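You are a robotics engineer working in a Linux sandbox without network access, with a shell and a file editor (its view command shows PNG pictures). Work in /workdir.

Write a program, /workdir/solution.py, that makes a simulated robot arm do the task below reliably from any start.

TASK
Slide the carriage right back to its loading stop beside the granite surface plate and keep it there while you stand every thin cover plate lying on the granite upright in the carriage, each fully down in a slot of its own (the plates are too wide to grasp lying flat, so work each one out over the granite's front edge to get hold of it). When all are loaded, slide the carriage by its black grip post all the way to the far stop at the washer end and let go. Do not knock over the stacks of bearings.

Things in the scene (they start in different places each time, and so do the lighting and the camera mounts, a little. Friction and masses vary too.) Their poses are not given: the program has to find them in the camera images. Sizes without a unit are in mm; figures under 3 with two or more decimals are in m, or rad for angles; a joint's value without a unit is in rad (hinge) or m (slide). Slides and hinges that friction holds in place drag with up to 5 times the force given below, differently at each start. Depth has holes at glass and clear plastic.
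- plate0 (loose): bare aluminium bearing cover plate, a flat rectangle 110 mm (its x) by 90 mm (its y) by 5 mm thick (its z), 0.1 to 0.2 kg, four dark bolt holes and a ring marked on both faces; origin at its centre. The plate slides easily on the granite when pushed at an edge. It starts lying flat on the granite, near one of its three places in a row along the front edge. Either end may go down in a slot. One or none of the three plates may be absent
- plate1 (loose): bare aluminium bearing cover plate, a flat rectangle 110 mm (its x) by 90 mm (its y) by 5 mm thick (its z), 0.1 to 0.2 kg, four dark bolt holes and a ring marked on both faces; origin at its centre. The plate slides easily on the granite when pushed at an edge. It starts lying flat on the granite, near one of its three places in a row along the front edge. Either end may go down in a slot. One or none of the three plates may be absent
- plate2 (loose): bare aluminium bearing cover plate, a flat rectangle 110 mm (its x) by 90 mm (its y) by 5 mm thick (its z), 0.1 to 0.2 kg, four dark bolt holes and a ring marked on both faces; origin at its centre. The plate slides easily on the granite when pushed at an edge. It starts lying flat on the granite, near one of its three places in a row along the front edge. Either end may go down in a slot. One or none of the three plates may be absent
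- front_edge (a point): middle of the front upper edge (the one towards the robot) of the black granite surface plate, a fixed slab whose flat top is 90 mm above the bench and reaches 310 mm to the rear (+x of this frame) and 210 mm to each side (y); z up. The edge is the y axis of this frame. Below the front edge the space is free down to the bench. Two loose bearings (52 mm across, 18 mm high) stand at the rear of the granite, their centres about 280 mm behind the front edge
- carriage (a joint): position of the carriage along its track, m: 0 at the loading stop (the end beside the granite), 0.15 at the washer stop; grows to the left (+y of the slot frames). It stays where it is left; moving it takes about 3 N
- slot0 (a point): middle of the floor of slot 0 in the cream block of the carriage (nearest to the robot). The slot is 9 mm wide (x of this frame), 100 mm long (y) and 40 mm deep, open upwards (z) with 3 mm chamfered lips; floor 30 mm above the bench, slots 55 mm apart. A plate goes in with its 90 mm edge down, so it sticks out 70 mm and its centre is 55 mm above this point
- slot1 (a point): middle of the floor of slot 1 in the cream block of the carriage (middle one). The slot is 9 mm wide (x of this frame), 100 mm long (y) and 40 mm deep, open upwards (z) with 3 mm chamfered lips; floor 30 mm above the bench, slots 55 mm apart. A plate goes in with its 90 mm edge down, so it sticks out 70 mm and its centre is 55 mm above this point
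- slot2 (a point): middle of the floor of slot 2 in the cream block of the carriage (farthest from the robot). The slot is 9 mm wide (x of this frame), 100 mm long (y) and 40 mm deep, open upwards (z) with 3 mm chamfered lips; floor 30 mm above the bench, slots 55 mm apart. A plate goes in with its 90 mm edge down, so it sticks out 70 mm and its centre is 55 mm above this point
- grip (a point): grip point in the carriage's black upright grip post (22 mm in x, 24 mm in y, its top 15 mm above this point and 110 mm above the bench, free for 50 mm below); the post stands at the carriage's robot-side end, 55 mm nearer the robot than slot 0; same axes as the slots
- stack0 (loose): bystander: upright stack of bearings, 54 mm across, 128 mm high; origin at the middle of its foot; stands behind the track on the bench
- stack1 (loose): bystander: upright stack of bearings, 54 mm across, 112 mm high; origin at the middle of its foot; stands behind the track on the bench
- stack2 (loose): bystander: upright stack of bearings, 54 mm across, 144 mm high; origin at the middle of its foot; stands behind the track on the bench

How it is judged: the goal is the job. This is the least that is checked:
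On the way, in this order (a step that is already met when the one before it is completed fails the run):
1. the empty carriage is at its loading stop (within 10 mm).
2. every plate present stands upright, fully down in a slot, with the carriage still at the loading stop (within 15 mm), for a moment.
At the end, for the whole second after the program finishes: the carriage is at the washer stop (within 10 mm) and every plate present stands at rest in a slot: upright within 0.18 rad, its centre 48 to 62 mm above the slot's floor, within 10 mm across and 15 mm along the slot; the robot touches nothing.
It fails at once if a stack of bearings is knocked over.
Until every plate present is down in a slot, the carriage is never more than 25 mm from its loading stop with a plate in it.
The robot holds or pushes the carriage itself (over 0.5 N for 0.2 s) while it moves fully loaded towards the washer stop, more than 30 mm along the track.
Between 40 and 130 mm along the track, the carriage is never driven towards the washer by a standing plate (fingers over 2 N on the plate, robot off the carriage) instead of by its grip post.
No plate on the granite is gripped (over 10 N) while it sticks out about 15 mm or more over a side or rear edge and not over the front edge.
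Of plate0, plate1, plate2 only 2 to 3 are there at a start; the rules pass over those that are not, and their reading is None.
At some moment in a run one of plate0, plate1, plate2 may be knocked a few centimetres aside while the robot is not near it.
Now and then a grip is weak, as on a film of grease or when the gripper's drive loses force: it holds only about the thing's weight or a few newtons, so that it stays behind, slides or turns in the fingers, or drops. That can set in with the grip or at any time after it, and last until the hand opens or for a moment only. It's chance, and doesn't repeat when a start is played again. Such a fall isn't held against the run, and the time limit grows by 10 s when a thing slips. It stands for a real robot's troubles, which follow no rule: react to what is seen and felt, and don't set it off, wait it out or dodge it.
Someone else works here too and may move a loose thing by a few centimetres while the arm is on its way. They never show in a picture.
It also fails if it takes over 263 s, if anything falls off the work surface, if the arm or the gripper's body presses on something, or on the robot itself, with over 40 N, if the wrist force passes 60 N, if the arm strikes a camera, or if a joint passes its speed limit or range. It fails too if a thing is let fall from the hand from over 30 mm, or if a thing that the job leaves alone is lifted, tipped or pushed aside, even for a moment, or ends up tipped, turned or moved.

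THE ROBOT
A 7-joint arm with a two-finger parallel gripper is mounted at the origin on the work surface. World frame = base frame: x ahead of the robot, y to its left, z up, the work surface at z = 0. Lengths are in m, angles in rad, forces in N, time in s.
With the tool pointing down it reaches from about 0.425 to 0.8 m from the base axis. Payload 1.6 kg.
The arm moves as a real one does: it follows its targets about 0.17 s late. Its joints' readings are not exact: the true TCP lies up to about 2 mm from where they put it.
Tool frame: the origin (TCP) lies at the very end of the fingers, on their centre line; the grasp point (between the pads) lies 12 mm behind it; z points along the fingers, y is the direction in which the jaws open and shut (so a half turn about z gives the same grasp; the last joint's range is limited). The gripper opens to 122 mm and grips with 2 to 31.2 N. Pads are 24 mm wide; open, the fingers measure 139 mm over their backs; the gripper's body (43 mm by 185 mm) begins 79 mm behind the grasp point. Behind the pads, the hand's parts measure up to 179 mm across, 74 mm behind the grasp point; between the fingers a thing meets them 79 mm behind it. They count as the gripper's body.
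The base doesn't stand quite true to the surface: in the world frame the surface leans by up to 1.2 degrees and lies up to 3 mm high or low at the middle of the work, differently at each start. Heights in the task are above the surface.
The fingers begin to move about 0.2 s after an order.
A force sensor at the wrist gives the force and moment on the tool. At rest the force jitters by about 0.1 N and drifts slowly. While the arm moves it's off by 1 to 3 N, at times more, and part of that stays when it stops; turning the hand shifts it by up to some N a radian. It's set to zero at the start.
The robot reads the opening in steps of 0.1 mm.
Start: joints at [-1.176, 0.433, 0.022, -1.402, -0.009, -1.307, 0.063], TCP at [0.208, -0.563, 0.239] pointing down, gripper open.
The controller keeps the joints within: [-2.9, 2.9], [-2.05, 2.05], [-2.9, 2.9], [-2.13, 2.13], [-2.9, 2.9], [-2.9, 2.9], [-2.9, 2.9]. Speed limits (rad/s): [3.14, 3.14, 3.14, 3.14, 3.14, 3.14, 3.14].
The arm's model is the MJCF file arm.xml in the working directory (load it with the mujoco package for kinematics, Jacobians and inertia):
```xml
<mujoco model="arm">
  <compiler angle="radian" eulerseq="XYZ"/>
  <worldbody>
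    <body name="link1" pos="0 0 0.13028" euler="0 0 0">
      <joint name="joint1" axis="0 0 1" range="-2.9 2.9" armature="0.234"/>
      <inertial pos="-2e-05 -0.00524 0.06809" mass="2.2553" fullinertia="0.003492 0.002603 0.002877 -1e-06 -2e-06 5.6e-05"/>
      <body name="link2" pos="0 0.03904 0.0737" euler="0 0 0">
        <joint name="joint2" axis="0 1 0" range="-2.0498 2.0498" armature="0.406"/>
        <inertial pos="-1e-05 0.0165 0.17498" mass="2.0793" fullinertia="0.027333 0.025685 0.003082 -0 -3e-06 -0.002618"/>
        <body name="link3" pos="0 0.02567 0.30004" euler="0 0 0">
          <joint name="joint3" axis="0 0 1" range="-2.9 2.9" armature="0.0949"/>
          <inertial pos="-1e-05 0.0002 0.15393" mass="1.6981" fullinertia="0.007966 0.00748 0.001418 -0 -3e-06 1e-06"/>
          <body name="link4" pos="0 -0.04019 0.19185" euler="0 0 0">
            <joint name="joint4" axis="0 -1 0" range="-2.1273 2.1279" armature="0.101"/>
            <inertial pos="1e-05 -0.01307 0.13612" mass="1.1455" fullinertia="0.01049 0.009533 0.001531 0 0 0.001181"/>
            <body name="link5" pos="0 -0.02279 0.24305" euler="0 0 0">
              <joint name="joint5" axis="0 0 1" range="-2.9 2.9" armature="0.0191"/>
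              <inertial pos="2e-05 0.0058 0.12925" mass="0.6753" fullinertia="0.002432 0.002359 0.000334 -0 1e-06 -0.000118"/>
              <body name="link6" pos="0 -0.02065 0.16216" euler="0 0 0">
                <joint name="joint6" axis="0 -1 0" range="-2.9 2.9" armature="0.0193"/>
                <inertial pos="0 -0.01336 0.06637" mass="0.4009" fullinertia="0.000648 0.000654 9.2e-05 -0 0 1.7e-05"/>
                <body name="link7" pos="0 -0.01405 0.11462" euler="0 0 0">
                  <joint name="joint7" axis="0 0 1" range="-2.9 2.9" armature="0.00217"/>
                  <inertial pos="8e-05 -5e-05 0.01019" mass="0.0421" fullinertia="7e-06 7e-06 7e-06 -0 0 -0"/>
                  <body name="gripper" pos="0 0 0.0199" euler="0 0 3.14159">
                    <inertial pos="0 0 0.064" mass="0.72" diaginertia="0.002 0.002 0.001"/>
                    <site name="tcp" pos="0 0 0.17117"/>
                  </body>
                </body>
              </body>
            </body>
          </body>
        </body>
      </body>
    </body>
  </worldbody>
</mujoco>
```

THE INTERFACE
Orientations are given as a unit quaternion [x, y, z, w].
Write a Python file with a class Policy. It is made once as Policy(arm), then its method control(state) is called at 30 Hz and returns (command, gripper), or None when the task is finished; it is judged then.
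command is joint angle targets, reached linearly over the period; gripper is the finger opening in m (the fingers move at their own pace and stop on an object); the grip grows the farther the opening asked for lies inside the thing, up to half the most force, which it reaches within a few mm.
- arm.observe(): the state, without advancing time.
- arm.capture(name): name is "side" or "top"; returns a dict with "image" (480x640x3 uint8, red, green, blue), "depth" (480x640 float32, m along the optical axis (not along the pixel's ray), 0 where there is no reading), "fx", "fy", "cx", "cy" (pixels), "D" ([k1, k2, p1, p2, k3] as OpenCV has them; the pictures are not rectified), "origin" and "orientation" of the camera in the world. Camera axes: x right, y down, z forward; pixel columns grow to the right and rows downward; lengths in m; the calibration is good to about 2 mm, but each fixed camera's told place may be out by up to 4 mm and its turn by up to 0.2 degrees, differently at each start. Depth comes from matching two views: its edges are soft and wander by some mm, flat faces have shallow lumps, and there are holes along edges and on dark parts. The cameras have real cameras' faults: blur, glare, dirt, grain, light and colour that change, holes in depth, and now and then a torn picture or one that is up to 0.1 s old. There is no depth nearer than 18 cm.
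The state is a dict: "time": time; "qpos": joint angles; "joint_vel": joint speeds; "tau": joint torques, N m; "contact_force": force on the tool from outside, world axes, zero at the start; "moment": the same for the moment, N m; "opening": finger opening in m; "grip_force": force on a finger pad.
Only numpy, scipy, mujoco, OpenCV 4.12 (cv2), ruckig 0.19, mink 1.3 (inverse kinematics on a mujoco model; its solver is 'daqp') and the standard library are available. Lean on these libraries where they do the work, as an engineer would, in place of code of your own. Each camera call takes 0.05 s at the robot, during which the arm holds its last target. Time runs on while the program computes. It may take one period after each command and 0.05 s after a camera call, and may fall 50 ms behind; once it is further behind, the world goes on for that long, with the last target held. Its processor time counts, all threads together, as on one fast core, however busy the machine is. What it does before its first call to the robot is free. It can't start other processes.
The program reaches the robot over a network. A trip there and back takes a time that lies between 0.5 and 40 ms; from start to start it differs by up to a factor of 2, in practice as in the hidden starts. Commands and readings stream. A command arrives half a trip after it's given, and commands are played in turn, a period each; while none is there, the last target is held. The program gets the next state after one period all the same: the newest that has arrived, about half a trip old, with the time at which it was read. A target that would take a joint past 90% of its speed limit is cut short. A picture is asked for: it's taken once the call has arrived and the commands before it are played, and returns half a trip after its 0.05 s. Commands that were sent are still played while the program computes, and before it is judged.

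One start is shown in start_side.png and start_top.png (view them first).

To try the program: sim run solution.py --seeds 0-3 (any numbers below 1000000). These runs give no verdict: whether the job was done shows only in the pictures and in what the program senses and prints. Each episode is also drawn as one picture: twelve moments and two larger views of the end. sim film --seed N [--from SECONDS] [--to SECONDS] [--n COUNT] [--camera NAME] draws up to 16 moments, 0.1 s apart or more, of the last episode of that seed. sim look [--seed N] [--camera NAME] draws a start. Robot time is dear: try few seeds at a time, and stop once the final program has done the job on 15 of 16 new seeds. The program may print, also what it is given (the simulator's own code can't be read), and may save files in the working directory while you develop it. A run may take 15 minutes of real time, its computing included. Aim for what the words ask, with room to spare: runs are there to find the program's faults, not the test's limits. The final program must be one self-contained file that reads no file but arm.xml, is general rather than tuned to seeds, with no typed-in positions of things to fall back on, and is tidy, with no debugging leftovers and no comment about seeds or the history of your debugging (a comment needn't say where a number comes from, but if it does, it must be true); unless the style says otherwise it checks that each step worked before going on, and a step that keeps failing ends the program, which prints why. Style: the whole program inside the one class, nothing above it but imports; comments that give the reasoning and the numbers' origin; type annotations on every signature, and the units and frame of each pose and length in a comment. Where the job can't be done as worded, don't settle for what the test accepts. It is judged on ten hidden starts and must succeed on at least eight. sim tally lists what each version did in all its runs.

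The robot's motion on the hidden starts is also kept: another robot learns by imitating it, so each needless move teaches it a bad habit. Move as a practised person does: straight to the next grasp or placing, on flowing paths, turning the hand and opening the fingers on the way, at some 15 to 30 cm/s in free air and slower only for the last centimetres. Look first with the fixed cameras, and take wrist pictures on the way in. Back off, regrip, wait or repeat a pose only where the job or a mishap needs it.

View /workdir/start_side.png

View /workdir/start_top.png

```bash
cd /workdir; ls -la; cat arm.xml | head -5; sim --help; nproc; python -c "import mujoco,mink,ruckig;print(mujoco.__version__)"
```

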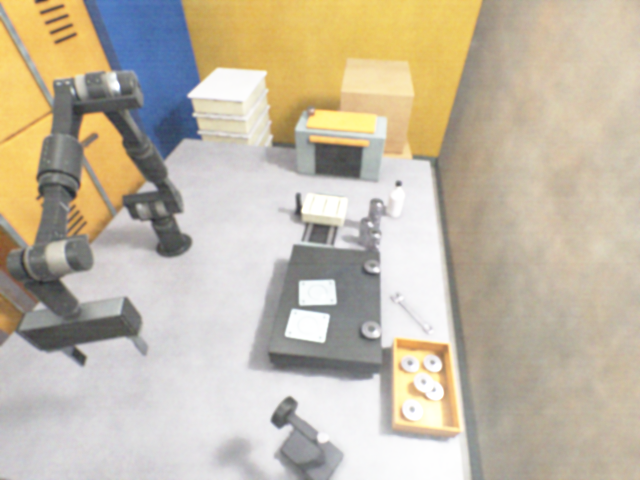

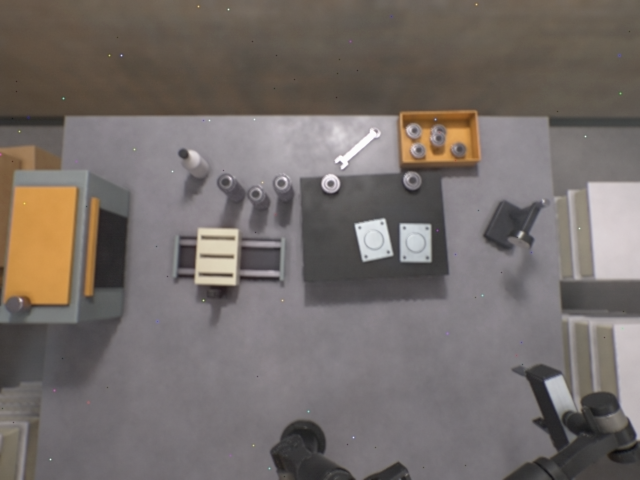

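```text
total 652
drwxr-xr-x  3 agent agent   4096 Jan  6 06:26 .
drwxr-xr-x 23 root  root    4096 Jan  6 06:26 ..
-rw-r--r--  1 agent agent   2393 Jan  1  1970 arm.xml
drwxr-xr-x  2 agent agent   4096 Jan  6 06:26 pics
-rw-r--r--  1 agent agent 361421 Jan  1  1970 start_side.png
-rw-r--r--  1 agent agent 284700 Jan  1  1970 start_top.png
<mujoco model="arm">
  <compiler angle="radian" eulerseq="XYZ"/>
  <worldbody>
    <body name="link1" pos="0 0 0.13028" euler="0 0 0">
      <joint name="joint1" axis="0 0 1" range="-2.9 2.9" armature="0.234"/>
usage: sim [-h] {run,look,film,tally} ...

positional arguments:
  {run,look,film,tally}

options:
  -h, --help            show this help message and exit
4
3.10.0
```

```bash
cd /workdir; for c in run look film tally; do sim $c --help; done; ls pics
cat > cap.py <<'E'
import numpy as np, pickle, time, os
class Policy:
    def __init__(s, arm):
        s.arm=arm
    def control(s, st):
        d={'st':st}
        for n in ('top','side'):
            d[n]=[s.arm.capture(n) for i in range(4)]
        k=len([f for f in os.listdir('data')])
        pickle.dump(d,open('data/c%d_%d.pkl'%(k,os.getpid()),'wb'))
        print(k,st)
        for n in ('top','side'):
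            print({a:b for a,b in d[n][0].items() if a not in('image','depth')})
        return None
E
mkdir -p data; sim run cap.py --seeds 0-1; ls data
```

```text
usage: sim run [-h] [--seeds SEEDS] [--film] program

positional arguments:
  program

options:
  -h, --help     show this help message and exit
  --seeds SEEDS
  --film
usage: sim look [-h] [--seed SEED] [--camera CAMERA]

options:
  -h, --help       show this help message and exit
  --seed SEED
  --camera CAMERA
usage: sim film [-h] [--seed SEED] [--from START] [--to STOP] [--n N]
                [--camera CAMERA]

options:
  -h, --help       show this help message and exit
  --seed SEED
  --from START
  --to STOP
  --n N
  --camera CAMERA
usage: sim tally [-h] [program]

positional arguments:
  program

options:
  -h, --help  show this help message and exit
seed 0: ran (1.89 s)
  peaks (forces smoothed over 0.04 s; joint_speed as a share of its limit): {'wrist_N': 2.33, 'joint_speed': 0.02}
  printed:
    0 {'time': 0.0, 'qpos': array([-1.17226897,  0.44307744,  0.02590974, -1.41055112, -0.00350992,
           -1.30421012,  0.0656896 ]), 'joint_vel': array([ 0.00057503, -0.0182476 , -0.007229  ,  0.01241953, -0.01734387,
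            0.0038746 , -0.00619686]), 'tau': array([-2.83099284e-01, -1.72580910e+01, -1.03659495e+00,  7.91708461e+00,
           -3.76049019e-01, -1.93176889e-01,  1.41744322e-02]), 'contact_force': array([0., 0., 0.]), 'moment': array([-0.00359941, -0.00232823, -0.00541409]), 'grip_force': 0.0, 'opening': 0.12188199999999999}
    {'fx': 390.29, 'fy': 389.74, 'cx': 325.39, 'cy': 240.27, 'D': array([-0.05142,  0.05872, -0.00047,  0.00085, -0.01933]), 'origin': array([ 0.45822678, -0.08732697,  1.2161267 ]), 'orientation': array([-0.70321022,  0.70780603, -0.04432802,  0.0504087 ])}
    {'fx': 337.14285714285717, 'fy': 337.14285714285717, 'cx': 324.3571428571429, 'cy': 258.07142857142856, 'D': array([-0.015,  0.   ,  0.   ,  0.   ,  0.   ]), 'origin': array([ 0.71295711, -0.8392835 ,  0.92098363]), 'orientation': array([ 0.92918055,  0.06590326, -0.0215413 , -0.36306505])}
seed 1: ran (2.02 s)
  peaks (forces smoothed over 0.04 s; joint_speed as a share of its limit): {'wrist_N': 2.47, 'joint_speed': 0.02}
  printed:
    1 {'time': 0.0, 'qpos': array([-1.17982317,  0.44307978,  0.02586   , -1.41056912, -0.00548008,
           -1.30388578,  0.06254348]), 'joint_vel': array([-0.01291017, -0.01307227, -0.00999757,  0.02173959,  0.00465411,
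           -0.01878639,  0.00056303]), 'tau': array([ 1.48020264e-01, -1.73387447e+01, -8.83459081e-01,  7.87954569e+00,
           -3.81911251e-01, -2.06040603e-01,  1.38608306e-02]), 'contact_force': array([0., 0., 0.]), 'moment': array([ 0.00534268, -0.0122238 ,  0.00361654]), 'grip_force': 0.0, 'opening': 0.12188199999999999}
    {'fx': 390.29, 'fy': 389.74, 'cx': 325.39, 'cy': 240.27, 'D': array([-0.05142,  0.05872, -0.00047,  0.00085, -0.01933]), 'origin': array([ 0.46327589, -0.06261397,  1.23858563]), 'orientation': array([-0.69854413,  0.71275856, -0.0449431 ,  0.04462564])}
    {'fx': 337.14285714285717, 'fy': 337.14285714285717, 'cx': 324.3571428571429, 'cy': 258.07142857142856, 'D': array([-0.015,  0.   ,  0.   ,  0.   ,  0.   ]), 'origin': array([ 0.72773   , -0.81341504,  0.9398455 ]), 'orientation': array([ 0.93391361,  0.04650852, -0.03655202, -0.35257096])}
2 run
c0_900.pkl
c1_901.pkl
```

```bash
cd /workdir; sim run cap.py --seeds 2-9 | grep -c ran; ls data pics
cat > ut.py <<'E'
import numpy as np, cv2, pickle, glob
from scipy.spatial.transform import Rotation as R
def load(k): return pickle.load(open(glob.glob('data/c%d_*.pkl'%k)[0],'rb'))
def cloud(c,depth=None):
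    K=np.array([[c['fx'],0,c['cx']],[0,c['fy'],c['cy']],[0,0,1]])
    u,v=np.meshgrid(np.arange(640),np.arange(480))
    n=cv2.undistortPoints(np.stack([u,v],-1).reshape(-1,1,2).astype(np.float64),K,c['D']).reshape(480,640,2)
    r=np.concatenate([n,np.ones((480,640,1))],-1)@R.from_quat(c['orientation']).as_matrix().T
    d=c['depth'] if depth is None else depth
    return c['origin']+r*d[...,None]
def ortho(c,z,x0=.3,x1=.95,y0=-.5,y1=.5,res=.001,img=None):
    X,Y=np.meshgrid(np.arange(x1,x0,-res),np.arange(y1,y0,-res),indexing='ij')
    P=np.stack([X,Y,np.full_like(X,z)],-1).reshape(-1,3)
    pc=(P-c['origin'])@R.from_quat(c['orientation']).as_matrix()
    K=np.array([[c['fx'],0,c['cx']],[0,c['fy'],c['cy']],[0,0,1]])
    uv=cv2.projectPoints(pc,np.zeros(3),np.zeros(3),K,c['D'])[0].reshape(X.shape+(2,)).astype(np.float32)
    return cv2.remap(c['image'] if img is None else img,uv[...,0],uv[...,1],cv2.INTER_CUBIC)
E
python - <<'E'
from ut import *
d=load(0)
ims=[]
for n in('top','side'):
    c=d[n][0]; P=cloud(c); z=np.where(c['depth']>0,P[...,2],-1).astype(np.float32)
    zz=cv2.applyColorMap(np.clip((z+.02)/.16*255,0,255).astype(np.uint8),cv2.COLORMAP_TURBO)
    ims.append(np.hstack([ortho(c,.09)[...,::-1],ortho(c,.09,img=zz)]))
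cv2.imwrite('a.png',np.vstack(ims))
ims=[ortho(load(k)['top'][0],.09,res=.0016)[...,::-1] for k in range(1,10)]
cv2.imwrite('b.png',np.vstack([np.hstack(ims[i:i+3]) for i in(0,3,6)]))
E
```

View /workdir/a.png

View /workdir/b.png

```text
8
data:
c0_900.pkl
c1_901.pkl
c2_1800.pkl
c3_1798.pkl
c4_1796.pkl
c5_1795.pkl
c6_3499.pkl
c7_3496.pkl
c8_3493.pkl
c9_3490.pkl

pics:
```

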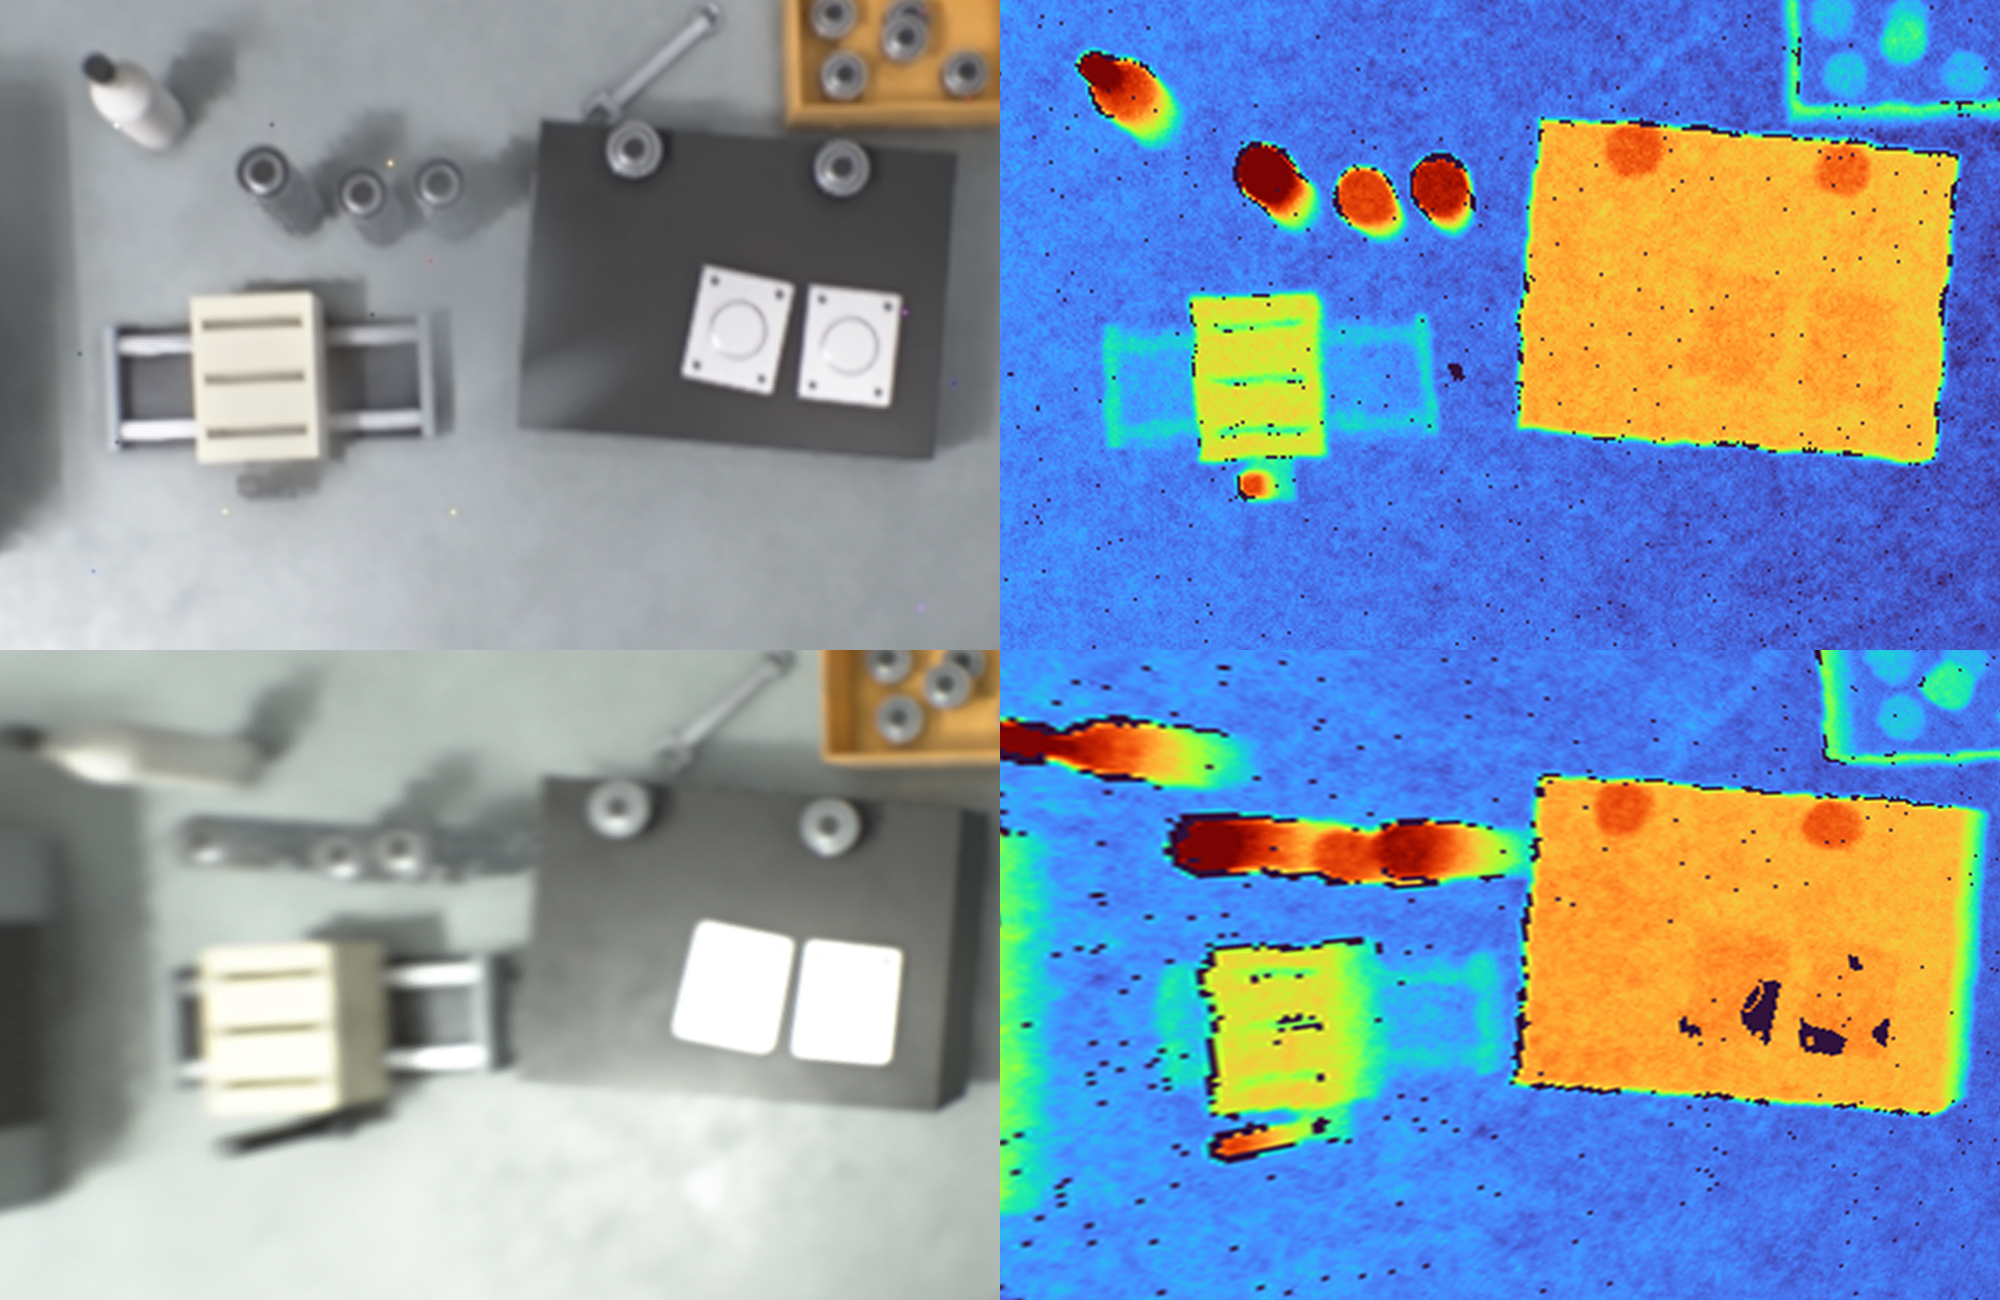

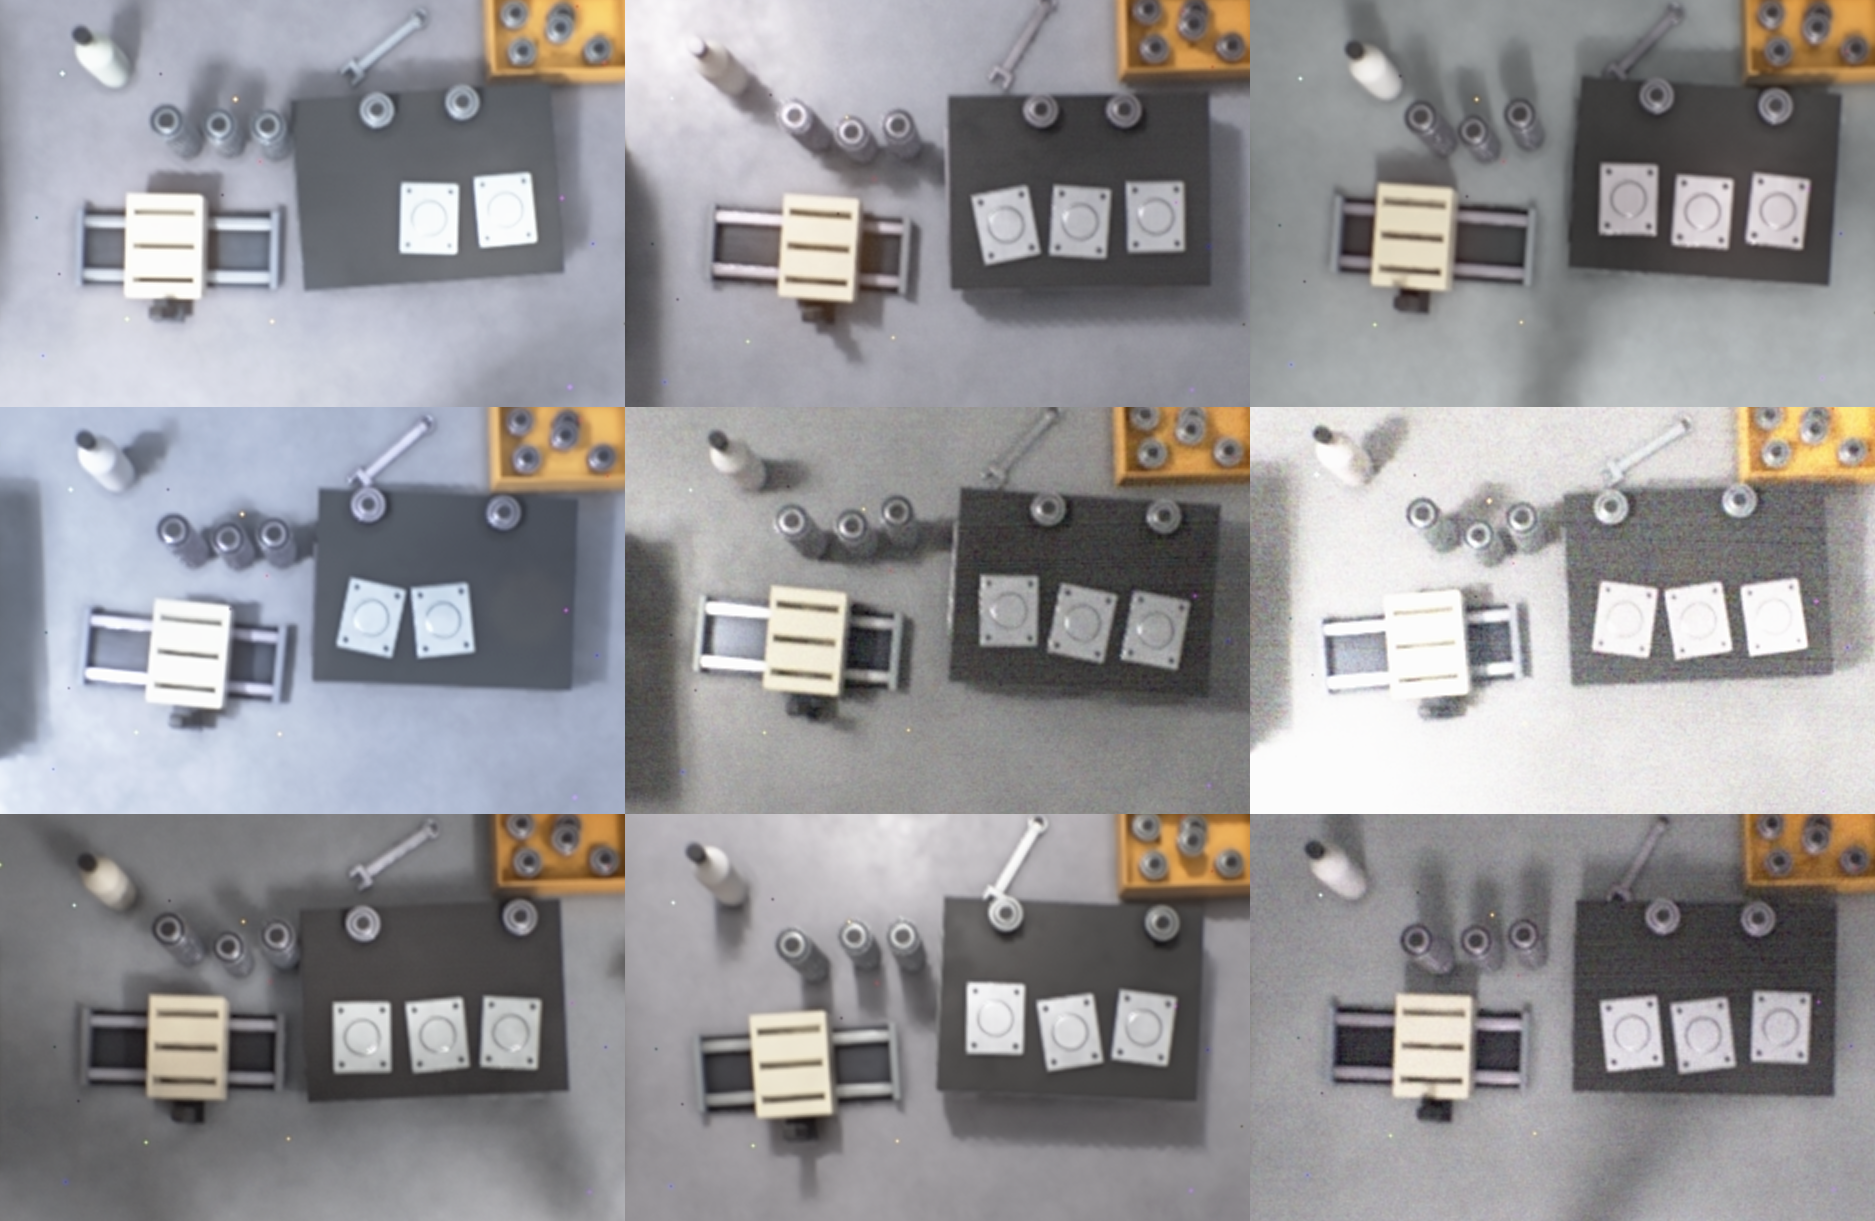

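```bash
cd /workdir; cat > ik.py <<'E'
import numpy as np, mujoco, mink, time
from scipy.spatial.transform import Rotation as R
np.set_printoptions(precision=3,suppress=True,linewidth=150)
m=mujoco.MjModel.from_xml_path('arm.xml'); cfg=mink.Configuration(m)
ft=mink.FrameTask('tcp','site',1,.3,lm_damping=.01); pt=mink.PostureTask(m,np.array([0,0,.02,0,0,0,0])+1e-4)
lim=[mink.ConfigurationLimit(m)]
q0=np.array([-1.176, 0.433, 0.022, -1.402, -0.009, -1.307, 0.063]); pt.set_target(q0)
def ik(p,Rm,q):
    cfg.update(q); ft.set_target(mink.SE3.from_rotation_and_translation(mink.SO3.from_matrix(Rm),np.array(p)))
    for i in range(60):
        v=mink.solve_ik(cfg,[ft,pt],1,'daqp',1e-5,limits=lim); v*=min(1,.2/abs(v).max()); cfg.integrate_inplace(v,1)
    return cfg.q.copy(),np.linalg.norm(ft.compute_error(cfg))
cfg.update(q0); print(cfg.get_transform_frame_to_world('tcp','site').as_matrix())
def fr(z,y): z=np.array(z,float);y=np.array(y,float); return np.c_[np.cross(y,z),y,z]
t=time.time()
for sg in(1,-1):
  print('sign',sg)
  for p in([.47,.25,.083],[.69,-.36,.09],[.73,-.39,.09],[.6,-.1,.09]): print('down',p,*ik(p,fr([0,0,-1],[0,sg,0]),q0))
  for y in(-.05,-.1,-.22,-.35):
    for ps in(15,30,45,55,65):
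        a=np.radians(ps); Rg=R.from_euler('y',8,degrees=True).as_matrix()@fr([np.cos(a),np.sin(a),0],[0,0,sg])
        q,e=ik(np.array([.47,y,.104])+Rg[:,2]*.012,Rg,ik([.6,y,.1],fr([0,0,-1],[0,sg,0]),q0)[0])
        Ri=fr([0,np.sin(a),-np.cos(a)],[sg,0,0])
        if e<.002: print(y,ps,q,ik([.58,.15,.115],Ri,q))
print(time.time()-t)
E
python ik.py
```

```text
[[ 0.347 -0.938  0.     0.208]
 [-0.938 -0.347  0.    -0.563]
 [-0.    -0.001 -1.     0.238]
 [ 0.     0.     0.     1.   ]]
sign 1
down [0.47, 0.25, 0.083] [ 1.18   0.993 -1.202 -1.625  0.984 -1.235  2.9  ] 0.0116346943510301
down [0.69, -0.36, 0.09] [-0.448  0.905  0.022 -0.944 -0.018 -1.293  2.712] 3.889384156926193e-07
down [0.73, -0.39, 0.09] [-0.458  1.042  0.022 -0.666 -0.019 -1.434  2.698] 4.324483385399215e-07
down [0.6, -0.1, 0.09] [ 0.037  0.623 -0.232 -1.529  0.162 -1.008  2.9  ] 0.0030908619754464683
-0.05 55 [-0.772  0.841  0.022 -2.087  1.403 -1.509  1.899] (array([-1.036,  1.149,  1.445, -1.821,  2.9  ,  0.867,  1.83 ]), np.float64(0.0025450550313382302))
-0.05 65 [-0.738  0.876  0.022 -1.959  1.271 -1.586  1.995] (array([-0.504,  0.782,  0.374, -2.127,  1.676, -0.992,  2.9  ]), np.float64(0.5660931497262663))
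-0.1 45 [-0.874  0.824  0.022 -2.125  1.471 -1.473  1.864] (array([-0.972,  0.984,  1.373, -1.811,  2.9  ,  0.879,  1.873]), np.float64(0.003190063147626616))
-0.1 55 [-0.846  0.856  0.022 -1.996  1.327 -1.543  1.972] (array([-1.036,  1.149,  1.445, -1.821,  2.9  ,  0.867,  1.83 ]), np.float64(0.0025450550313378334))
-0.1 65 [-0.808  0.896  0.022 -1.867  1.207 -1.631  2.057] (array([-0.468,  0.791,  0.333, -2.127,  1.687, -1.014,  2.9  ]), np.float64(0.5540756453398413))
-0.22 30 [-1.053  0.815  0.022 -2.074  1.541 -1.437  1.896] (array([-0.818,  0.758,  1.205, -1.776,  2.9  ,  0.92 ,  1.927]), np.float64(0.004706010799626576))
-0.22 45 [-1.02   0.871  0.022 -1.874  1.319 -1.551  2.06 ] (array([-0.972,  0.984,  1.373, -1.811,  2.9  ,  0.879,  1.873]), np.float64(0.003190063147626892))
-0.22 55 [-0.985  0.918  0.022 -1.74   1.201 -1.651  2.142] (array([-1.036,  1.149,  1.445, -1.821,  2.9  ,  0.867,  1.83 ]), np.float64(0.0025450550313379757))
-0.22 65 [-0.942  0.971  0.022 -1.607  1.103 -1.763  2.205] (array([-0.46 ,  0.795,  0.324, -2.127,  1.69 , -1.019,  2.9  ]), np.float64(0.5506490235932645))
-0.35 15 [-1.18   0.825  0.022 -1.973  1.653 -1.381  1.951] (array([-0.538,  0.584,  0.902, -1.713,  2.9  ,  0.983,  1.958]), np.float64(0.006109817976492217))
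-0.35 30 [-1.166  0.888  0.022 -1.765  1.41  -1.5    2.13 ] (array([-0.818,  0.758,  1.205, -1.776,  2.9  ,  0.92 ,  1.927]), np.float64(0.004706010799626529))
-0.35 45 [-1.127  0.97   0.022 -1.547  1.231 -1.668  2.264] (array([-0.972,  0.984,  1.373, -1.811,  2.9  ,  0.879,  1.873]), np.float64(0.0031900631476266335))
-0.35 55 [-1.091  1.032  0.022 -1.398  1.14  -1.796  2.333] (array([-1.036,  1.149,  1.445, -1.821,  2.9  ,  0.867,  1.83 ]), np.float64(0.0025421818867938473))
-0.35 65 [-1.049  1.098  0.022 -1.247  1.067 -1.933  2.388] (array([ 0.26 ,  1.079, -0.801, -1.89 ,  1.698, -1.914,  2.9  ]), np.float64(0.5778695253565367))
sign -1
down [0.47, 0.25, 0.083] [ 0.534  0.455  0.022 -1.802 -0.012 -0.885  0.562] 2.340534314086846e-07
down [0.69, -0.36, 0.09] [-0.448  0.905  0.022 -0.944 -0.018 -1.293 -0.429] 1.3074733010729706e-07
down [0.73, -0.39, 0.09] [-0.458  1.042  0.022 -0.666 -0.019 -1.434 -0.444] 2.8478750561515154e-07
down [0.6, -0.1, 0.09] [-0.126  0.572  0.022 -1.576 -0.014 -0.994 -0.099] 7.802080341115857e-08
-0.05 55 [-0.772  0.841  0.022 -2.087  1.403 -1.509 -1.243] (array([-0.158,  0.678,  0.022, -1.635,  1.006, -1.255,  0.877]), np.float64(1.0119601097300043e-07))
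-0.05 65 [-0.738  0.876  0.022 -1.959  1.271 -1.586 -1.146] (array([-0.208,  0.756,  0.022, -1.63 ,  1.122, -1.371,  0.76 ]), np.float64(9.227866670170487e-08))
-0.1 45 [-0.874  0.824  0.022 -2.125  1.471 -1.473 -1.277] (array([-0.093,  0.612,  0.022, -1.635,  0.866, -1.152,  1.02 ]), np.float64(1.296509780322129e-07))
-0.1 55 [-0.846  0.856  0.022 -1.996  1.327 -1.543 -1.17 ] (array([-0.158,  0.678,  0.022, -1.635,  1.006, -1.255,  0.877]), np.float64(1.0119601092010118e-07))
-0.1 65 [-0.808  0.896  0.022 -1.867  1.207 -1.631 -1.085] (array([-0.208,  0.756,  0.022, -1.63 ,  1.122, -1.371,  0.76 ]), np.float64(9.227866659746706e-08))
-0.22 30 [-1.053  0.815  0.022 -2.074  1.541 -1.437 -1.245] (array([ 0.026,  0.543,  0.022, -1.625,  0.605, -1.037,  1.284]), np.float64(2.0650818177631142e-07))
-0.22 45 [-1.02   0.871  0.022 -1.874  1.319 -1.551 -1.082] (array([-0.093,  0.612,  0.022, -1.635,  0.866, -1.152,  1.02 ]), np.float64(1.296509776218618e-07))
-0.22 55 [-0.985  0.918  0.022 -1.74   1.201 -1.651 -1.   ] (array([-0.158,  0.678,  0.022, -1.635,  1.006, -1.255,  0.877]), np.float64(1.0119601130574319e-07))
-0.22 65 [-0.942  0.971  0.022 -1.607  1.103 -1.763 -0.936] (array([-0.208,  0.756,  0.022, -1.63 ,  1.122, -1.371,  0.76 ]), np.float64(9.227866657530717e-08))
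-0.35 15 [-1.18   0.825  0.022 -1.973  1.653 -1.381 -1.191] (array([ 0.16 ,  0.515,  0.022, -1.607,  0.296, -0.993,  1.591]), np.float64(3.0434221990334665e-07))
-0.35 30 [-1.166  0.888  0.022 -1.765  1.41  -1.5   -1.012] (array([ 0.026,  0.543,  0.022, -1.625,  0.605, -1.037,  1.284]), np.float64(2.065081819629451e-07))
-0.35 45 [-1.127  0.97   0.022 -1.547  1.231 -1.668 -0.877] (array([-0.093,  0.612,  0.022, -1.635,  0.866, -1.152,  1.02 ]), np.float64(1.2965097749660866e-07))
-0.35 55 [-1.091  1.032  0.022 -1.398  1.14  -1.796 -0.809] (array([-0.158,  0.678,  0.022, -1.635,  1.006, -1.255,  0.877]), np.float64(1.0119601127145299e-07))
-0.35 65 [-1.049  1.098  0.022 -1.247  1.067 -1.933 -0.754] (array([-0.208,  0.756,  0.022, -1.63 ,  1.122, -1.371,  0.76 ]), np.float64(9.227866657530717e-08))
0.49335765838623047
```

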